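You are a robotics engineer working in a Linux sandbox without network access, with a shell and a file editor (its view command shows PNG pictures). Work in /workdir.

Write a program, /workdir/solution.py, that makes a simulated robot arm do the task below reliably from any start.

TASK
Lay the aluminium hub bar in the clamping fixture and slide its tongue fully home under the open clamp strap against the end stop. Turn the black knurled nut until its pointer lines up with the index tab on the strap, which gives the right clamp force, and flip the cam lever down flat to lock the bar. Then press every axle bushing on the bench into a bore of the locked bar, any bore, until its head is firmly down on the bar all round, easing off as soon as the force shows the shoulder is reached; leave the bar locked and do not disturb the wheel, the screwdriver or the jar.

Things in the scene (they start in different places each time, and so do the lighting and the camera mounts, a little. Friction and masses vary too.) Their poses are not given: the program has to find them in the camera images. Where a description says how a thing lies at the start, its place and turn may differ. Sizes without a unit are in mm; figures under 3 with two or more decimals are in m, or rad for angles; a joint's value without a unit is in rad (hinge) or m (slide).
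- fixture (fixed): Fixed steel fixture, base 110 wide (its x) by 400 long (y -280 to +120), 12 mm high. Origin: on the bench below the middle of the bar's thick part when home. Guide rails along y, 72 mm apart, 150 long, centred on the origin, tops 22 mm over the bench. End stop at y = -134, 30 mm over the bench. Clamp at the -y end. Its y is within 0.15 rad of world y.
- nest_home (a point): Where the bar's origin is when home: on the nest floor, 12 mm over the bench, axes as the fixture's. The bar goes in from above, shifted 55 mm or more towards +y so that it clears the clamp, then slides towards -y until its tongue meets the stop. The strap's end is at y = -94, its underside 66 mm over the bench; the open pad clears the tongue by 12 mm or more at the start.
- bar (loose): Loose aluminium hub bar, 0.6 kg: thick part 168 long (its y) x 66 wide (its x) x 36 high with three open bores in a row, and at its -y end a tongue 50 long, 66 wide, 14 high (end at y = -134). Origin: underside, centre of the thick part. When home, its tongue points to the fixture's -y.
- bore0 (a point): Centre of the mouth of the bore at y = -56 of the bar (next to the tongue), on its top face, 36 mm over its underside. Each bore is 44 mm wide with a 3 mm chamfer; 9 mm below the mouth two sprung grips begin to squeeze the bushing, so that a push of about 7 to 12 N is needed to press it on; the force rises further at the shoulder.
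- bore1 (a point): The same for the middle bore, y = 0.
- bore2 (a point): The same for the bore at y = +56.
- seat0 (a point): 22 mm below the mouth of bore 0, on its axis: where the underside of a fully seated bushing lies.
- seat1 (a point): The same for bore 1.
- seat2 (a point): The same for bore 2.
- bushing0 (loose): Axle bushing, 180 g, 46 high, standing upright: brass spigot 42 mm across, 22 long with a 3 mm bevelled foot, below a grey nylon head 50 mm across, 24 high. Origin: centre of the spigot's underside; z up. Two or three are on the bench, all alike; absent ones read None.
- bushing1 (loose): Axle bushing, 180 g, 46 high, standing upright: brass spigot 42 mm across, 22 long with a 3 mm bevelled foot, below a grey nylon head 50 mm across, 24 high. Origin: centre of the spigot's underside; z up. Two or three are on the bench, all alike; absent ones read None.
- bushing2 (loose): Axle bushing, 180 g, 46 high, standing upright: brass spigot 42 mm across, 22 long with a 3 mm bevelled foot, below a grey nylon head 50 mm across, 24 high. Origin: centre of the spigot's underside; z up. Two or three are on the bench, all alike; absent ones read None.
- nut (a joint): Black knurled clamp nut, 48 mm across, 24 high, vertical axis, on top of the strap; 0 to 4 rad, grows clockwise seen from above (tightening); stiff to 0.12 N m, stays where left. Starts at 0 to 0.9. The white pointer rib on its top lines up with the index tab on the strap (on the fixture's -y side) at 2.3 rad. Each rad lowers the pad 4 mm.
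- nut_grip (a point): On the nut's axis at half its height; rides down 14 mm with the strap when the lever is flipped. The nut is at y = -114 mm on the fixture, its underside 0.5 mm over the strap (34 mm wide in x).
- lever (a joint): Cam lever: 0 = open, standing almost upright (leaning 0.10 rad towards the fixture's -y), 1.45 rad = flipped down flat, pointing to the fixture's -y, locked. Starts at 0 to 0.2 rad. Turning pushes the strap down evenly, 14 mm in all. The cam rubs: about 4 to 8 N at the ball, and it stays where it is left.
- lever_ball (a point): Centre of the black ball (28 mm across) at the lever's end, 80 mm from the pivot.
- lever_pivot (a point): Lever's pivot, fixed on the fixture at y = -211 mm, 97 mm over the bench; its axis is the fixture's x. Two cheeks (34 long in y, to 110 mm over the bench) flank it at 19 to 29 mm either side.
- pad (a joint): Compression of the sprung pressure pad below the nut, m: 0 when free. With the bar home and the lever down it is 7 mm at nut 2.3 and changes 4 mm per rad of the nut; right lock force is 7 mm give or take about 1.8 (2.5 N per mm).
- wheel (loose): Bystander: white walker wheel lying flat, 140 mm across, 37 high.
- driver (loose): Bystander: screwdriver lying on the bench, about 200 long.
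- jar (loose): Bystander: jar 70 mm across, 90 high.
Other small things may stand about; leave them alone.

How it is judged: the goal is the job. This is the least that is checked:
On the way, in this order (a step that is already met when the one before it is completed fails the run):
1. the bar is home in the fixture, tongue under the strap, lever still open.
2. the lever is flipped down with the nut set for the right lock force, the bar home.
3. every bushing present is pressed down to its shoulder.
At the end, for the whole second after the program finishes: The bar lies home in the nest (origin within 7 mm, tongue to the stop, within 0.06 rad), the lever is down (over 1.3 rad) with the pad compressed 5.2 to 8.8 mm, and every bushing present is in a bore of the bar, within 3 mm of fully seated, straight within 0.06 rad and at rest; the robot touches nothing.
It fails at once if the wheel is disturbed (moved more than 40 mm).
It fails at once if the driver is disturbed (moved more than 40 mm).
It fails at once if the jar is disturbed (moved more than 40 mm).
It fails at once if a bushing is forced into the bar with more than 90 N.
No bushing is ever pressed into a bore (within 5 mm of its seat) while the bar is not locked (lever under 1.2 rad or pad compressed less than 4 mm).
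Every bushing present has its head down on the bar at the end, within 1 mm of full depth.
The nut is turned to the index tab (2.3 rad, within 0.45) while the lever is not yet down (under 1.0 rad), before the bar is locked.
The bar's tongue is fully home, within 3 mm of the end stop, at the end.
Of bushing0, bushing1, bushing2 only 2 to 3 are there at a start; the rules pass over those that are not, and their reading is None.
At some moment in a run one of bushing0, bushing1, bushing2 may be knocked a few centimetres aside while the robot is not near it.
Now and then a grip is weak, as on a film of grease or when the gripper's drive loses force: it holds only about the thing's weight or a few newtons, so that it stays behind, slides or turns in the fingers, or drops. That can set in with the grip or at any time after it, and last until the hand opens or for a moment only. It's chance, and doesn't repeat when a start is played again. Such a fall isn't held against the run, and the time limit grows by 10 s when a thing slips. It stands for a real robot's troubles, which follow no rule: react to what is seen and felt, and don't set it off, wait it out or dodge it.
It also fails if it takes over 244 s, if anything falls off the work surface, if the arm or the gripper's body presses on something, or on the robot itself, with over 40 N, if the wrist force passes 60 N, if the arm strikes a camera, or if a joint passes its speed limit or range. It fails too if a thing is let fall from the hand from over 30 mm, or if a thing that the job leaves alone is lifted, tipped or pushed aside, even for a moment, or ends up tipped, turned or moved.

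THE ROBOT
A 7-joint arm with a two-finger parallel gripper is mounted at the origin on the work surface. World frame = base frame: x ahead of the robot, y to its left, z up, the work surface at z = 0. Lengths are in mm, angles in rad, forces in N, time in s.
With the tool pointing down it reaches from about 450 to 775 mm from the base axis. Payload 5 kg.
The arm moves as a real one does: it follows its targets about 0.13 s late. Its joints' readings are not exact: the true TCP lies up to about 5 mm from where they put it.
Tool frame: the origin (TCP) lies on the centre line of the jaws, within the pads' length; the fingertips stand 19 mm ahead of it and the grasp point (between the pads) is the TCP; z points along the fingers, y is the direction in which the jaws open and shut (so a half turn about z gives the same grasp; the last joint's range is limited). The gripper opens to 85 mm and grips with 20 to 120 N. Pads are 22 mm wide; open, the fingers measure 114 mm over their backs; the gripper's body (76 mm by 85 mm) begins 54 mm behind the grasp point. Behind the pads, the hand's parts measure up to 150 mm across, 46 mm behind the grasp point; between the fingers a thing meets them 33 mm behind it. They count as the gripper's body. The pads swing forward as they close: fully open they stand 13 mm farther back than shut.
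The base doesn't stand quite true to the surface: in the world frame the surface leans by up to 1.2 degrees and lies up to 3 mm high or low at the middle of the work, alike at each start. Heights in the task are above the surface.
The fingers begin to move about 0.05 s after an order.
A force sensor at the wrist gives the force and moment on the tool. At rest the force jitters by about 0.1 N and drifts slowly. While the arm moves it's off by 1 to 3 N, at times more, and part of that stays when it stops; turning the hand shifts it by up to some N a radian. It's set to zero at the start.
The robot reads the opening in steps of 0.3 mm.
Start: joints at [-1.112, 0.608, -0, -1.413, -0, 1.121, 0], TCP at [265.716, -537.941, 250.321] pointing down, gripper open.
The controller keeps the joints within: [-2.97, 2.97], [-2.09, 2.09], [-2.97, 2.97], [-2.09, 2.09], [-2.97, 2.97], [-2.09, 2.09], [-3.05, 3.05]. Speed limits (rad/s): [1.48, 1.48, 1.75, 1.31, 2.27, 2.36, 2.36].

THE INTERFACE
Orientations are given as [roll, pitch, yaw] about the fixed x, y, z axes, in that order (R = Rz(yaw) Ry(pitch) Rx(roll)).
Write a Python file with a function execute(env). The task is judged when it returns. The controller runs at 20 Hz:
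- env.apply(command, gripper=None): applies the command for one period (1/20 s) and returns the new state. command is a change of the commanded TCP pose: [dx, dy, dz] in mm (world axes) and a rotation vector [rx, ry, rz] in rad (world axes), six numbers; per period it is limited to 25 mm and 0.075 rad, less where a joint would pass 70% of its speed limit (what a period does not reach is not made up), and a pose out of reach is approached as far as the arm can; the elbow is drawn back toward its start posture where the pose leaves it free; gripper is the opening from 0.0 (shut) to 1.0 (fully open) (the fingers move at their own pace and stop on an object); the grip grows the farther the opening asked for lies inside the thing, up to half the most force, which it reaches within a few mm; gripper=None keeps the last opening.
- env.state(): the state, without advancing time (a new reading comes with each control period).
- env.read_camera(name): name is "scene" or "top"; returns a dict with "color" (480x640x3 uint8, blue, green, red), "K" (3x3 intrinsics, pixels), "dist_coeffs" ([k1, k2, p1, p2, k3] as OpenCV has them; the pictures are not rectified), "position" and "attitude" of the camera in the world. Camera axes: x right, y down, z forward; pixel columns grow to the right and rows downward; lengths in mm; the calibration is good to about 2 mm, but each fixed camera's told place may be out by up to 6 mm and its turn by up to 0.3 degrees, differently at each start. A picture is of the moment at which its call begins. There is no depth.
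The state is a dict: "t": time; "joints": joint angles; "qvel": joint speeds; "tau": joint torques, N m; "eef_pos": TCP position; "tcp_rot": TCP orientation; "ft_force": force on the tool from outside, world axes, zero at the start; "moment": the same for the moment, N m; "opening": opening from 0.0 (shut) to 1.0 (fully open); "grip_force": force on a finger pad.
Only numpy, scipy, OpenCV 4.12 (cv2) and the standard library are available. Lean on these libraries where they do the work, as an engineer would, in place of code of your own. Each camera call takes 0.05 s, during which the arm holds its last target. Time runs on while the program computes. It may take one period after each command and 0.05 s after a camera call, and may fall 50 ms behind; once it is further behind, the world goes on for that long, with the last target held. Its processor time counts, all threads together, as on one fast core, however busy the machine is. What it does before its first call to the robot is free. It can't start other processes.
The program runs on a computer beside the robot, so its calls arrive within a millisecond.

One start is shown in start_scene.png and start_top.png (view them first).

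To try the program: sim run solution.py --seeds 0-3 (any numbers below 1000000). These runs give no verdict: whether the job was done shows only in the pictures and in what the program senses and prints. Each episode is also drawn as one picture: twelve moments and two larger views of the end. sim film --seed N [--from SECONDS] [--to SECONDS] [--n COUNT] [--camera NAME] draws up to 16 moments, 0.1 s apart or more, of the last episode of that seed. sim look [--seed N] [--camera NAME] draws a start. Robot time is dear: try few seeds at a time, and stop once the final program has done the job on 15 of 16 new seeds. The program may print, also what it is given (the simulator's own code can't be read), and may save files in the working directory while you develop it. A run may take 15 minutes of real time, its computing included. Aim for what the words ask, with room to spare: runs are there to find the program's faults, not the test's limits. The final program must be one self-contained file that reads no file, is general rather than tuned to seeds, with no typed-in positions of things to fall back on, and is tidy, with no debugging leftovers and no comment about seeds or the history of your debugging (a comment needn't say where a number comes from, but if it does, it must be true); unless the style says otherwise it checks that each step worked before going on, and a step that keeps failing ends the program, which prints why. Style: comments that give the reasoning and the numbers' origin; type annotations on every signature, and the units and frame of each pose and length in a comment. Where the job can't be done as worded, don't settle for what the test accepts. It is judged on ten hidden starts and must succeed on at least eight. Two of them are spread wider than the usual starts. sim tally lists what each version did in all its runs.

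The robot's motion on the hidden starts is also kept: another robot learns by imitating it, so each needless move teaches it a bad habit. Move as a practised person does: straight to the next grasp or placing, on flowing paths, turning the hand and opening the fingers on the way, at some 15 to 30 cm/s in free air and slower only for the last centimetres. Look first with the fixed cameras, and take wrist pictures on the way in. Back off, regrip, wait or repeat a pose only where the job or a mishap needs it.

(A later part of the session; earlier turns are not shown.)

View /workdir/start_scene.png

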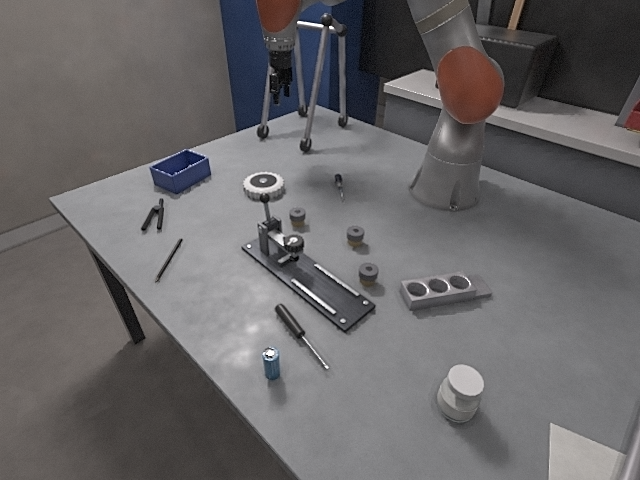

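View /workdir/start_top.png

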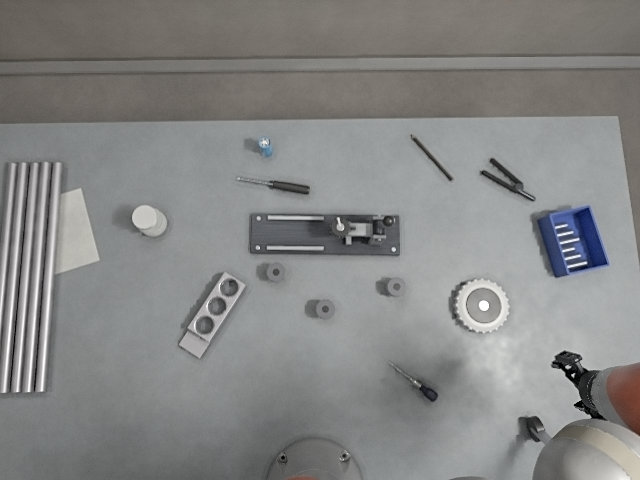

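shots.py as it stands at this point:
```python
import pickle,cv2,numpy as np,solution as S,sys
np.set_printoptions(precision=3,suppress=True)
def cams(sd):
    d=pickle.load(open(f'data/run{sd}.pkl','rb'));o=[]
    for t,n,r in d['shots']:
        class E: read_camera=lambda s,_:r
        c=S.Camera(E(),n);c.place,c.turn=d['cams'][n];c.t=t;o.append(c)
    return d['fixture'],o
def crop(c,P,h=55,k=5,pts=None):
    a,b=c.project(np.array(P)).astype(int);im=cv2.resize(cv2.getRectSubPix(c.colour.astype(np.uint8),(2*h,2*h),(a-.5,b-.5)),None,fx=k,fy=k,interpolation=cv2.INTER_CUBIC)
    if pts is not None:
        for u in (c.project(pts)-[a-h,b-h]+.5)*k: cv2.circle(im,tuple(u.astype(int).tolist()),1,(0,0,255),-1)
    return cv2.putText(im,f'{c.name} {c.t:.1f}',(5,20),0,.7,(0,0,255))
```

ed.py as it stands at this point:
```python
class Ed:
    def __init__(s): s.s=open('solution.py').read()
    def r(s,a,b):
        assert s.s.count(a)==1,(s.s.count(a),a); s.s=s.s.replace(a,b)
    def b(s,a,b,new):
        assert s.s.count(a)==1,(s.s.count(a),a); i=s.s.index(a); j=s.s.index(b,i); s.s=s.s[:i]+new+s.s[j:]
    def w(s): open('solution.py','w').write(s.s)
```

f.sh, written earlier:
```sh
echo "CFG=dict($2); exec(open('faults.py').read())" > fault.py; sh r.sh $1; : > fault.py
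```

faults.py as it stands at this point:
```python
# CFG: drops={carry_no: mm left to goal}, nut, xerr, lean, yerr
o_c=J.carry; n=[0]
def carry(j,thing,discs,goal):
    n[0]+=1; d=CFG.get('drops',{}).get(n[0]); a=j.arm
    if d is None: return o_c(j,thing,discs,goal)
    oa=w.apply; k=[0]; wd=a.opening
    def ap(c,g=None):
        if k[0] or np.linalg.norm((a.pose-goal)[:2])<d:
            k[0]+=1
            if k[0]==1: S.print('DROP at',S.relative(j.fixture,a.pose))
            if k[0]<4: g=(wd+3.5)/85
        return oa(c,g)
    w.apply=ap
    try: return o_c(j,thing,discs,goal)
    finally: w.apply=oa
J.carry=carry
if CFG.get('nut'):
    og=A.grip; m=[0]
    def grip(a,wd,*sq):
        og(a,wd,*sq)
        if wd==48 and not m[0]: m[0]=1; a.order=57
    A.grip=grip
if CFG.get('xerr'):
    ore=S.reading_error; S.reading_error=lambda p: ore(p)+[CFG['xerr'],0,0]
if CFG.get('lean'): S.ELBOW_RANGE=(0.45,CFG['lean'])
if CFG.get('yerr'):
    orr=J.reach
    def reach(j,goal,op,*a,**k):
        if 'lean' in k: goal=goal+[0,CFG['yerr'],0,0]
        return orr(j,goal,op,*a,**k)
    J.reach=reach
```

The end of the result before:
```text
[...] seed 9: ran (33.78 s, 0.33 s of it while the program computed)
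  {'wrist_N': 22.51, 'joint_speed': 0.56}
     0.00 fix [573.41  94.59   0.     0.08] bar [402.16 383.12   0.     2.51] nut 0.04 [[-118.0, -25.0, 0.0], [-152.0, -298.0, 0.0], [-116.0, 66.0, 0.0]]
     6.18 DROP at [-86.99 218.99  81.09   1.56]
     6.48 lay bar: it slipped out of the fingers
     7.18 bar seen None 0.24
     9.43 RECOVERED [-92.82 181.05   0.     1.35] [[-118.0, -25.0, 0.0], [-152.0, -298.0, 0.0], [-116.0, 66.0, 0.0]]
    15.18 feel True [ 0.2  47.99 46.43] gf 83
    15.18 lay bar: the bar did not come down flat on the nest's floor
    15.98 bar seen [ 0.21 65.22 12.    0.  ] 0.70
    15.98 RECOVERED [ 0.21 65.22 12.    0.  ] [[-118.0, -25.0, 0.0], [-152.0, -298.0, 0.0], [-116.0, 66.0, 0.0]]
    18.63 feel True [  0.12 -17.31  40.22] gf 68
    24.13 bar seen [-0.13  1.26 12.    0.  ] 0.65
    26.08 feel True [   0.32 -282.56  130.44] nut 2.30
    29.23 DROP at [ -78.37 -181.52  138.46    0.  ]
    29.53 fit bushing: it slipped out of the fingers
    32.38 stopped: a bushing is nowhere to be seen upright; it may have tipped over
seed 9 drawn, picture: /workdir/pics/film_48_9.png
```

```bash
cd /workdir; python3 - <<'E'
from shots import *
import glob
for fn in sorted(glob.glob('data/run*.pkl')):
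    L=pickle.load(open(fn,'rb'))['log'];t0=None
    for a,b in zip(L,L[1:]):
        if b['fn']=='carry/move' and a['fn']!='carry/move': t0=b['t'];p0=b['pose'];done=False
        if b['fn']=='carry/move' and not done and b['t']-t0>.12 and abs(b['gf']-a['gf'])>1.5:
            done=True;print(fn,round(t0,1),'onset %.2f'%(b['t']-t0),'rise %.0f'%(b['pose']-p0)[2],'travel %.0f'%np.hypot(*(b['pose']-p0)[:2]),round(b['op']))
f,C=cams(15)
for c in C[3:]:
    p=S.refine(c,S.BAR_EDGES,S.compose(f,[0,1,12,0]),3);print(c.t,S.relative(f,p),S.best_pose(c,S.BAR_EDGES,p[None])[1])
f,C=cams(9)
cv2.imwrite('pics/z1.png',np.hstack([crop(c,S.place(f,[-80,-80,30]),80) for c in C[-2:]]))
E
```

View /workdir/pics/z1.png

```text
data/run0.pkl 4.8 onset 0.15 rise 5 travel 0 65
data/run0.pkl 7.2 onset 1.50 rise 46 travel 231 64
data/run1.pkl 5.1 onset 0.20 rise 9 travel 1 64
data/run11.pkl 33.4 onset 1.20 rise 87 travel 178 49
data/run12.pkl 5.2 onset 2.10 rise 50 travel 246 68
data/run12.pkl 30.1 onset 0.90 rise 106 travel 77 51
data/run12.pkl 37.0 onset 1.25 rise 71 travel 185 51
data/run13.pkl 5.0 onset 0.15 rise 5 travel 0 64
data/run13.pkl 7.4 onset 0.15 rise 5 travel 0 65
data/run16.pkl 5.1 onset 0.15 rise 5 travel 1 65
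data/run16.pkl 21.3 onset 0.15 rise 5 travel 0 49
data/run4.pkl 24.9 onset 0.20 rise 10 travel 0 48
data/run5.pkl 5.1 onset 0.15 rise 5 travel 1 64
data/run8.pkl 19.4 onset 0.15 rise 5 travel 0 49
data/run9.pkl 5.1 onset 1.20 rise 53 travel 125 68
data/run9.pkl 12.6 onset 0.35 rise 33 travel 1 64
data/run9.pkl 28.1 onset 1.20 rise 102 travel 162 51
18.075 [-0.797  1.347 12.    -0.009] 0.7587538594745542
23.025 [-0.707  1.287 12.    -0.01 ] 0.7585295557877928
25.025 [-0.865  1.346 12.    -0.   ] 0.6918630646456139
26.075 [-1.054  1.108 12.    -0.003] 0.7284321203766924
26.325 [-1.222  1.231 12.     0.002] 0.7508189726208506
31.275 [-1.297  1.352 12.    -0.017] 0.591273946144362
32.325 [-0.915  1.311 12.     0.002] 0.597390876822446
32.625 [-0.669  1.404 12.    -0.008] 0.5947146609710453
```

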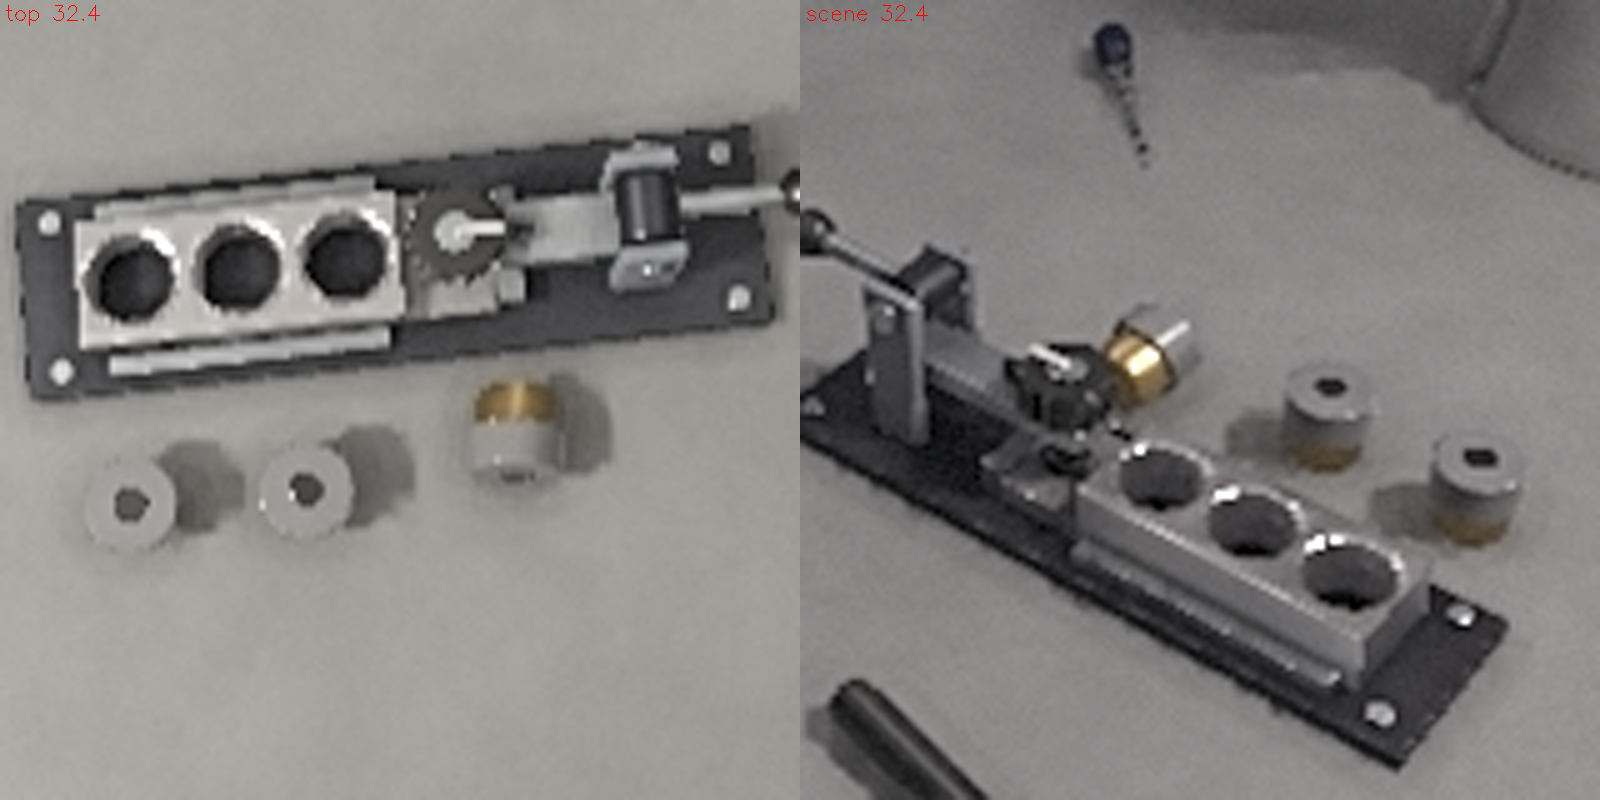

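```bash
cd /workdir; python3 - <<'E'
from ed import Ed
e=Ed()
e.r("def find_height(",'''def find_tipped(top: Camera, known: Array) -> Array | None:
    """A bushing on its side, away from the `known` discs: its head's centre, and the yaw from foot to head."""
    plane = grid(WORK_AREA, 1.5, 30.0)
    blue, _, red = np.moveaxis(top.sample(plane, colour=True), -1, 0)
    count, labels = cv2.connectedComponents((red > 1.25 * blue + 5).astype(np.uint8))
    flanks = np.vstack([line((-12, y), (12, y), 0, 0) for y in (-25, -24, 24, 25)])
    for label in range(1, count):
        brass = plane[labels == label][:, :2]
        if 500 < 1.5 ** 2 * len(brass) < 1500 and clearance(brass.mean(0), known) > 0:  # 42 by 22 mm
            # The spigot's outline is shortest along the axis; the head's flanks show at which end it is.
            yaws = bearing(np.linalg.eigh(np.cov(brass.T))[1][:, 0]) + np.array([0, np.pi])
            return best_pose(top, flanks, np.array([compose(np.r_[brass.mean(0), 27, yaw], [22, 0, 0, 0])
                                                    for yaw in yaws]))[0]
    return None


def find_height(''')
e.r('''        self.count = max(len(self.bushings), 2)
''','''        self.tipped: Array | None = None  # one that fell on its side, as find_tipped gives it
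        self.count = max(len(self.bushings), 2)
''')
e.r("discs: Array, goal: Array) -> None:","discs: Array, goal: Array, lean: float | None = None) -> None:")
e.r("arm.move([*way, goal], 250, 15, arm.empty) or","arm.move([*way, goal], 250, 15, arm.empty, lean) or")
e.r("    # -- the whole\n",'''    def stand_bushing_up(self) -> None:
        """Take a tipped bushing by its head, swing it upright over a clear spot, and set it down.

        It lies 1.37 rad from upright and rights itself from about 0.6 rad.  Leaning the hand a
        little towards the head to grip and 0.95 rad the other way to let go covers that.
        """
        arm, head, self.tipped = self.arm, self.tipped, None
        obstacles = self.obstacles()
        # The leaning hand needs a clear lane running outwards from the spot.
        lane = max(np.arange(-0.8, 1.1, 0.05), key=lambda way: -10 * abs(way - bearing(head)) + min(
            100, *(clearance(reach * heading(way), obstacles) for reach in range(450, 700, 50))))
        spot, turn = 450 * heading(lane), wrap(lane + np.pi - head[3])
        pick = arm.facing(head + [0, 0, 0, np.pi / 2], turn, spot)
        towards_head = np.sign(np.sin(pick[3] - head[3]))
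        lean = next((lean for lean in towards_head * np.array([0.3, 0.2, 0.1])
                     if joint_angles(pick[None], lean)[0, 2] < 1.95), 0.0)
        self.reach(pick + 32 * UP, 74.0, 25, lean=lean)
        self.grope_down(pick)
        arm.grip(HEAD_WIDTH, 9)
        spot[3] = pick[3] + turn
        self.carry(head, np.array([[-10, 0, -27, 36.0]]), spot + 80 * UP, 0.0)
        arm.move([spot + 60 * UP], lean=-0.95 * towards_head)
        arm.move([spot + 46 * UP])
        arm.settle(0.5)
        arm.tare()
        if arm.empty() or not arm.feel(-UP, 20, 12, 3):
            raise Mishap("the bushing was not felt to touch the bench")
        arm.release(74.0)
        arm.move([arm.target + 60 * UP])
        arm.move([arm.target + 40 * UP], lean=0.0)
        self.bushings.append(np.r_[spot[:2], 0, 0])

    # -- the whole
''')
e.r('''            if len(self.bushings) + len(self.filled) < self.count:
                raise Mishap("a bushing is nowhere to be seen upright; it may have tipped over")
''','''            if len(self.bushings) + len(self.filled) < self.count:
                self.tipped = find_tipped(self.top, self.obstacles())
                if self.tipped is None:
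                    raise Mishap("a bushing is to be seen neither upright nor lying on the bench")
''')
e.r("            return self.fit_bushing\n","            return self.fit_bushing if self.tipped is None else self.stand_bushing_up\n")
e.w()
E
python3 - <<'E'
from shots import *
f,C=cams(9);print(S.relative(f,S.find_tipped(C[-2],np.array([[0,0,0,1.]]))))
E
sh f.sh 9 "drops={2:150,5:90}";sh f.sh 16 "drops={2:120,4:70,5:15}"
```

```text
[-418.777 -650.773   27.       1.336]
seed 9: ran (57.03 s, 0.68 s of it while the program computed)
  {'wrist_N': 25.37, 'joint_speed': 0.6}
     0.00 fix [573.41  94.59   0.     0.08] bar [402.16 383.12   0.     2.51] nut 0.04 [[-118.0, -25.0, 0.0], [-152.0, -298.0, 0.0], [-116.0, 66.0, 0.0]]
     8.94 feel True [ 0.39 48.04 39.18] gf 72
    10.24 feel True [ -0.18 -15.78  40.22] gf 68
    15.74 bar seen [-0.35  1.38 12.    0.  ] 0.65
    17.69 feel True [   0.3  -282.59  130.44] nut 2.30
    20.84 DROP at [ -75.31 -176.44  140.26    0.  ]
    21.14 fit bushing: it slipped out of the fingers
    23.99 RECOVERED [-0.01  0.   12.    0.  ] [[-116.0, 67.0, 0.0], [-118.0, -25.0, 0.0]]
    28.71 feel False [-418.53 -650.63   28.18] gf 0
    29.06 stand bushing up: the fingers closed to 41 mm on a thing 50 mm wide
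    31.01 RECOVERED [-0.01  0.   12.    0.  ] [[-116.0, 67.0, 0.0], [-118.0, -25.0, 0.0]]
    34.97 stand bushing up: the arm did not get to where it was sent
    38.47 RECOVERED [-0.01  0.   12.    0.  ] [[-116.0, 67.0, 0.0], [-118.0, -25.0, 0.0]]
    44.13 feel False [-419.73 -651.57   28.68] gf 0
    44.48 stand bushing up: the fingers closed to 41 mm on a thing 50 mm wide
    46.43 RECOVERED [-0.01  0.   12.    0.  ] [[-116.0, 67.0, 0.0], [-118.0, -25.0, 0.0]]
    51.13 stand bushing up: the arm did not get to where it was sent
    55.53 RECOVERED [-0.01  0.   12.    0.  ] [[-116.0, 67.0, 0.0], [-118.0, -25.0, 0.0]]
    55.53 stopped: 'stand bushing up' failed 4 times
seed 9 drawn, picture: /workdir/pics/film_49_9.png
seed 16: ran (32.22 s, 0.42 s of it while the program computed)
  {'wrist_N': 19.58, 'joint_speed': 0.61}
     0.00 fix [643.71  17.66   0.    -0.05] bar [506.32 369.32   0.     3.75] nut 0.84 [[-176.0, -130.0, 0.0], [-126.0, 125.0, 0.0], [-141.0, -254.0, 0.0]]
     9.14 feel True [-0.01 47.99 40.23] gf 71
    10.69 feel True [ -0.29 -18.02  40.83] gf 69
    15.09 bar seen [-0.66  1.04 12.   -0.  ] 0.80
    17.04 feel True [   0.26 -282.42  130.45] nut 2.28
    20.14 DROP at [ -66.13 -149.03  145.28    3.14]
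    20.44 fit bushing: it slipped out of the fingers
    23.29 RECOVERED [-0.03 -0.   12.    0.  ] [[-180.0, -131.0, 0.0], [-126.0, 125.0, 0.0]]
    28.16 feel False [-419.48 -670.35   28.69] gf 0
    28.51 stand bushing up: the fingers closed to 41 mm on a thing 50 mm wide
    30.76 stopped: a bushing is to be seen neither upright nor lying on the bench
seed 16 drawn, picture: /workdir/pics/film_50_16.png
```

```bash
cd /workdir; python3 - <<'E'
from ed import Ed
e=Ed()
e.r('''    blue, _, red = np.moveaxis(top.sample(plane, colour=True), -1, 0)
    count, labels = cv2.connectedComponents((red > 1.25 * blue + 5).astype(np.uint8))''','''    hue, saturation, _ = cv2.split(cv2.cvtColor(top.sample(plane, colour=True), cv2.COLOR_BGR2HSV))
    yellow = (abs(hue - 42) < 15) & (saturation > 0.23)  # hue in degrees; the arm's orange is redder
    count, labels = cv2.connectedComponents(yellow.astype(np.uint8))''')
e.w()
from shots import *
T=[]
for sd in (9,16):
    f,C=cams(sd);c=[c for c in C if c.name=='top'][1];p=S.find_tipped(c,np.array([[0,0,0,1.]]));print(p,p is not None and S.relative(f,p))
    T.append(crop(c,S.place(f,[-80,-80,30]),80,pts=None if p is None else S.place(p,S.box(-12,12,-25,25,0,0)[:,:3])))
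cv2.imwrite('pics/z1.png',np.hstack(T))
E
```

View /workdir/pics/z1.png

```text
[343.349  -0.254  27.     -2.788] [-236.949  -76.015   27.      -2.869]
None False
```

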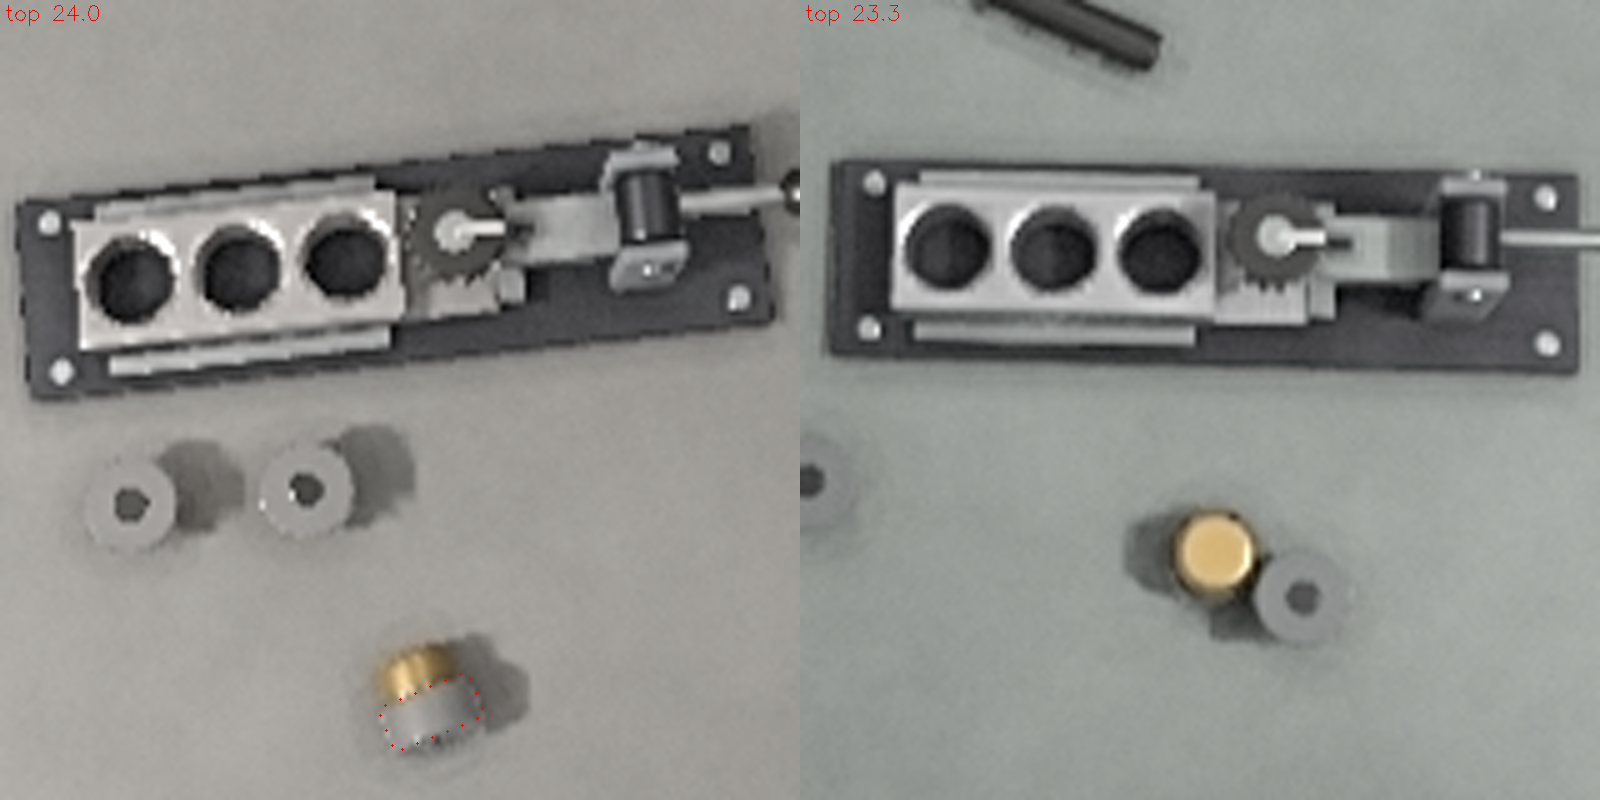

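```bash
cd /workdir; python3 - <<'E'
from ed import Ed
e=Ed()
e.r("HEAD_WIDTH, BUSHING_HEIGHT = 50.0, 46.0","HEAD_WIDTH, SPIGOT_WIDTH, BUSHING_HEIGHT = 50.0, 42.0, 46.0")
e.b("def find_tipped","    plane = grid(WORK_AREA, 1.5",'''class Tipped(NamedTuple):
    """A bushing that fell over."""
    pose: Array  # on its side: the head's centre, yaw from foot to head; upside down: the spigot's centre
    upside_down: bool


def find_tipped(top: Camera, known: Array) -> Tipped | None:
    """Look for a brass spigot in full view from above, outside the `known` discs."""
''')
e.b("        if 500 < 1.5","    return None\n\n\ndef find_height",'''        middle = brass.mean(0)
        if not 500 < 1.5 ** 2 * len(brass) < 2200 or clearance(middle, known) < 0:  # mm^2
            continue
        spreads, axes = np.linalg.eigh(np.cov(brass.T))
        if spreads[0] > 0.7 * spreads[1]:
            return Tipped(np.r_[middle, 39, bearing(middle)], True)
        # From the side the spigot is shortest along the axis; the head's flanks show at which end it is.
        heads = [compose(np.r_[middle, 27, bearing(way * axes[:, 0])], [22, 0, 0, 0]) for way in (1, -1)]
        return Tipped(best_pose(top, flanks, np.array(heads))[0], False)
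''')
e.r("self.tipped: Array | None = None  # one that fell on its side, as find_tipped gives it","self.tipped: Tipped | None = None")
e.b('        """Take a tipped bushing',"        arm.move([spot + 60",'''        """Swing a tipped bushing upright over a clear spot, and set it down.

        On its side it is about 1.4 rad from upright, and it rights itself from 0.6 rad.  Leaning
        the hand a little towards the head to grip and 0.95 rad the other way to let go covers
        that.  One that is upside down ends on its side, and takes a second go.
        """
        arm, obstacles = self.arm, self.obstacles()
        (pose, upside_down), self.tipped = self.tipped, None
        picks = around(pose, 0, 1, np.pi / 2 + upside_down * np.array([0, -0.4, 0.4, -0.8, 0.8, -1.2, 1.2]))
        pick = picks[crowding(picks, ROUND_OPENING, obstacles).argmin()]
        to_head = pick[3] - np.pi / 2
        # The leaning hand needs a clear lane running outwards from the spot.
        lane = max(np.arange(-0.8, 1.1, 0.05), key=lambda way: -10 * abs(way - bearing(pose)) + min(
            100, *(clearance(reach * heading(way), obstacles) for reach in range(470, 700, 50))))
        spot, turn = 470 * heading(lane), wrap(lane + np.pi - to_head)
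        pick = arm.facing(pick, turn, spot)
        spot[3], towards_head = pick[3] + turn, np.sign(np.sin(pick[3] - to_head))
        leans = [lean for lean in towards_head * np.arange(0.3, -0.55, -0.1)
                 if ELBOW_RANGE[0] < joint_angles(pick[None], lean)[0, 2] < ELBOW_RANGE[1] - 0.04]
        if not leans:
            raise Mishap("the bushing has rolled out of reach")
        self.reach(pick + 34 * UP, ROUND_OPENING + 6, 25, lean=leans[0])
        self.grope_down(pick)
        arm.grip(SPIGOT_WIDTH if upside_down else HEAD_WIDTH, 9)
        self.carry(pose, np.array([[-10, 0, -pose[2], 36]]), spot + 80 * UP, 0.0)
''')
e.r('''        arm.move([spot + 46 * UP])
        arm.settle(0.5)''','''        arm.settle()
        arm.move([spot + 48 * UP])
        arm.settle()''')
e.r("arm.feel(-UP, 20, 12, 3)","arm.feel(-UP, 24, 12, 3)")
e.r("arm.release(74.0)","arm.release(ROUND_OPENING + 6)")
e.r("        self.bushings.append(np.r_[spot[:2], 0, 0])\n","""        self.bushings.insert(0, np.r_[spot[:2], 0, 0])
        self.scene.look()
        if not self.spot_bushing(0):
            raise Mishap("the bushing is not upright yet")
""")
e.r("is to be seen neither upright nor lying on the bench","is to be seen neither upright nor tipped over on the bench")
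e.r('''into a bore, working from the clamp's end so that paths don't cross."""''','''into a bore, starting with those nearest the lever."""''')
e.r("            bore = min(set(range(3)) - self.filled)\n","            bore = min(set(range(3)) - self.filled, key=self.effort)\n")
e.r("    def pick_bushing(",'''    def effort(self, bore: int) -> float:
        """How high the first bushing must be carried to a bore, plus a tenth of how far (mm)."""
        bushing, seat = self.bushings[0], self.seat(bore)
        way = route(bushing, seat, BUSHING_DISCS, self.obstacles(without=bushing))
        return way[:, 2].max() + 0.1 * np.linalg.norm((seat - bushing)[:2])

    def pick_bushing(''')
e.w()
from shots import *
for sd in (9,16):
    f,C=cams(sd);c=[c for c in C if c.name=='top'][1];print(S.find_tipped(c,np.array([[0,0,0,1.]])))
E
```

```text
Tipped(pose=array([343.349,  -0.254,  27.   ,  -2.788]), upside_down=False)
Tipped(pose=array([482.42 , -61.599,  39.   ,  -0.127]), upside_down=True)
```

```bash
cd /workdir; sh f.sh 9 "drops={2:150,4:80,6:70}"; sh f.sh 3 "drops={2:130,4:75,6:20}"
```

```text
seed 9: stopped at 30.49 s: the program stopped with an error, or used up its computing time (30.49 s, 0.39 s of it while the program computed)
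  {'wrist_N': 25.44, 'joint_speed': 0.56}
    Traceback (most recent call last):
      File "/workdir/dev.py", line 23, in execute
        try: S.execute(w)
             ~~~~~~~~~^^^
      File "solution.py", line 1099, in execute
        job.run()
        ~~~~~~~^^
      File "solution.py", line 1088, in run
        step()
        ~~~~^^
      File "solution.py", line 1020, in stand_bushing_up
        self.carry(pose, np.array([[-10, 0, -pose[2], 36]]), spot + 80 * UP, 0.0)
        ~~~~~~~~~~^^^^^^^^^^^^^^^^^^^^^^^^^^^^^^^^^^^^^^^^^^^^^^^^^^^^^^^^^^^^^^^
    TypeError: carry() takes 4 positional arguments but 5 were given
     0.00 fix [573.41  94.59   0.     0.08] bar [402.16 383.12   0.     2.51] nut 0.04 [[-118.0, -25.0, 0.0], [-152.0, -298.0, 0.0], [-116.0, 66.0, 0.0]]
     8.93 feel True [ 0.39 48.04 39.19] gf 72
    10.22 feel True [ -0.18 -15.78  40.22] gf 68
    15.72 bar seen [-0.39  1.28 12.    0.  ] 0.65
    17.68 feel True [   0.3  -282.63  130.44] nut 2.30
    21.02 DROP at [ -84.11 -120.24  108.97    0.  ]
    21.32 fit bushing: it slipped out of the fingers
    24.43 RECOVERED [-0.01 -0.   12.    0.  ] [[-121.0, -19.0, 0.0], [-116.0, 67.0, 0.0]]
    30.19 feel False [-154.91 -180.02   28.19] gf 0
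seed 9 drawn, picture: /workdir/pics/film_51_9.png
seed 3: stopped at 30.18 s: the program stopped with an error, or used up its computing time (30.18 s, 0.38 s of it while the program computed)
  {'wrist_N': 16.4, 'joint_speed': 0.57}
    Traceback (most recent call last):
      File "/workdir/dev.py", line 23, in execute
        try: S.execute(w)
             ~~~~~~~~~^^^
      File "solution.py", line 1099, in execute
        job.run()
        ~~~~~~~^^
      File "solution.py", line 1088, in run
        step()
        ~~~~^^
      File "solution.py", line 1020, in stand_bushing_up
        self.carry(pose, np.array([[-10, 0, -pose[2], 36]]), spot + 80 * UP, 0.0)
        ~~~~~~~~~~^^^^^^^^^^^^^^^^^^^^^^^^^^^^^^^^^^^^^^^^^^^^^^^^^^^^^^^^^^^^^^^
    TypeError: carry() takes 4 positional arguments but 5 were given
     0.00 fix [634.77 -30.62   0.     0.02] bar [532.62 300.87   0.     2.92] nut 0.56 [[-157.0, -99.0, 0.0], [-158.0, 117.0, 0.0], [-109.0, -306.0, 0.0]]
     8.97 feel True [ 0.18 47.99 38.94] gf 72
    10.62 feel True [ -0.28 -18.99  39.86] gf 69
    15.32 bar seen [-0.09  0.75 12.   -0.  ] 0.62
    17.27 feel True [   0.24 -282.42  130.45] nut 2.28
    20.57 DROP at [ -72.84 -104.39  124.68    0.  ]
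    20.88 fit bushing: it slipped out of the fingers
    23.77 RECOVERED [-0.01  0.   12.    0.  ] [[-163.0, -104.0, 0.0], [-158.0, 117.0, 0.0]]
    29.88 feel False [-202.65   35.72   28.19] gf 0
seed 3 drawn, picture: /workdir/pics/film_52_3.png
```

```bash
cd /workdir; sed -i 's/thing,discs,goal)/thing,discs,goal,*x)/g' faults.py; sh f.sh 9 "drops={2:150,5:70}" | tee o.txt; grep -q Traceback o.txt || sh f.sh 3 "drops={2:130,5:20}"
```

```text
seed 9: ran (69.07 s, 0.57 s of it while the program computed)
  {'wrist_N': 25.19, 'joint_speed': 0.62}
     0.00 fix [573.41  94.59   0.     0.08] bar [402.16 383.12   0.     2.51] nut 0.04 [[-118.0, -25.0, 0.0], [-152.0, -298.0, 0.0], [-116.0, 66.0, 0.0]]
     8.95 feel True [ 0.39 48.04 39.18] gf 72
    10.25 feel True [ -0.18 -15.78  40.21] gf 68
    15.75 bar seen [-0.4   1.23 12.    0.  ] 0.65
    17.70 feel True [   0.3  -282.6   130.43] nut 2.30
    21.05 DROP at [ -84.11 -120.24  108.97    0.  ]
    21.35 fit bushing: it slipped out of the fingers
    24.45 RECOVERED [-0.01  0.   12.    0.  ] [[-121.0, -19.0, 0.0], [-116.0, 67.0, 0.0]]
    30.16 feel False [-154.89 -180.03   28.69] gf 0
    35.86 feel True [-183.35  205.25   36.02] gf 63
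    37.91 MOVED [7.81 4.89] r 479.0
    43.71 press True [0.11 0.03 0.34] gf 64
    43.86 MOVED [-51.38  42.36] r 468.0
    46.46 DROP at [-69.01  62.41 112.81  -3.14]
    46.76 fit bushing: it slipped out of the fingers
    50.11 RECOVERED [-0.01  0.   12.    0.  ] []
    56.72 feel False [-127.64   56.94   28.19] gf 0
    61.72 feel True [-183.35  205.25   33.61] gf 69
    63.77 fit bushing: a bushing is not to be seen
    67.57 stopped: a bushing is to be seen neither upright nor tipped over on the bench
seed 9 drawn, picture: /workdir/pics/film_53_9.png
seed 3: ran (69.99 s, 0.39 s of it while the program computed)
  {'wrist_N': 25.45, 'joint_speed': 0.62}
     0.00 fix [634.77 -30.62   0.     0.02] bar [532.62 300.87   0.     2.92] nut 0.56 [[-157.0, -99.0, 0.0], [-158.0, 117.0, 0.0], [-109.0, -306.0, 0.0]]
     8.98 feel True [ 0.38 47.99 39.19] gf 73
    10.63 feel True [ -0.23 -18.94  40.06] gf 68
    15.33 bar seen [ 0.04  0.69 12.   -0.  ] 0.63
    17.28 feel True [   0.24 -282.45  130.45] nut 2.28
    20.58 DROP at [ -72.84 -104.39  124.68    0.  ]
    20.88 fit bushing: it slipped out of the fingers
    23.78 RECOVERED [-0.01  0.   12.    0.  ] [[-158.0, 117.0, 0.0], [-163.0, -103.0, 0.0]]
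    29.74 feel False [-234.04    8.79   28.68] gf 0
    35.14 feel True [-253.12  321.1    36.06] gf 63
    37.19 MOVED [16.89 10.17] r 490.0
    37.19 MOVED [-21.85  66.43] r 458.0
    43.74 press True [  0.09 -56.05   0.35] gf 65
    47.29 DROP at [-17.8   63.   114.82   3.14]
    47.59 fit bushing: it slipped out of the fingers
    50.89 RECOVERED [-0.01  0.   12.    0.  ] [[8.0, 58.0, 33.0], [-236.0, 333.0, 0.0]]
    56.09 feel False [ 7.66 58.45 77.7 ] gf 0
    57.64 press False [ 0.8  56.44 22.23] gf 65
    57.64 fit bushing: the bushing did not go into the bore
    58.29 RECOVERED [-0.01  0.   12.    0.  ] [[8.0, 58.0, 33.0], [-236.0, 333.0, 0.0]]
    61.19 feel False [ 7.66 58.47 77.19] gf 0
    62.89 press False [ 1.13 56.39 20.66] gf 65
    62.89 fit bushing: the bushing did not go into the bore
    63.54 RECOVERED [-0.01  0.   12.    0.  ] [[8.0, 58.0, 33.0], [-236.0, 333.0, 0.0]]
    66.39 feel False [ 7.66 58.46 77.7 ] gf 0
    67.99 press False [ 0.85 56.25 21.59] gf 64
    67.99 fit bushing: the bushing did not go into the bore
    68.64 RECOVERED [-0.01  0.   12.    0.  ] [[8.0, 58.0, 33.0], [-236.0, 333.0, 0.0]]
    68.64 stopped: 'fit bushing' failed 4 times
seed 3 drawn, picture: /workdir/pics/film_54_3.png
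```

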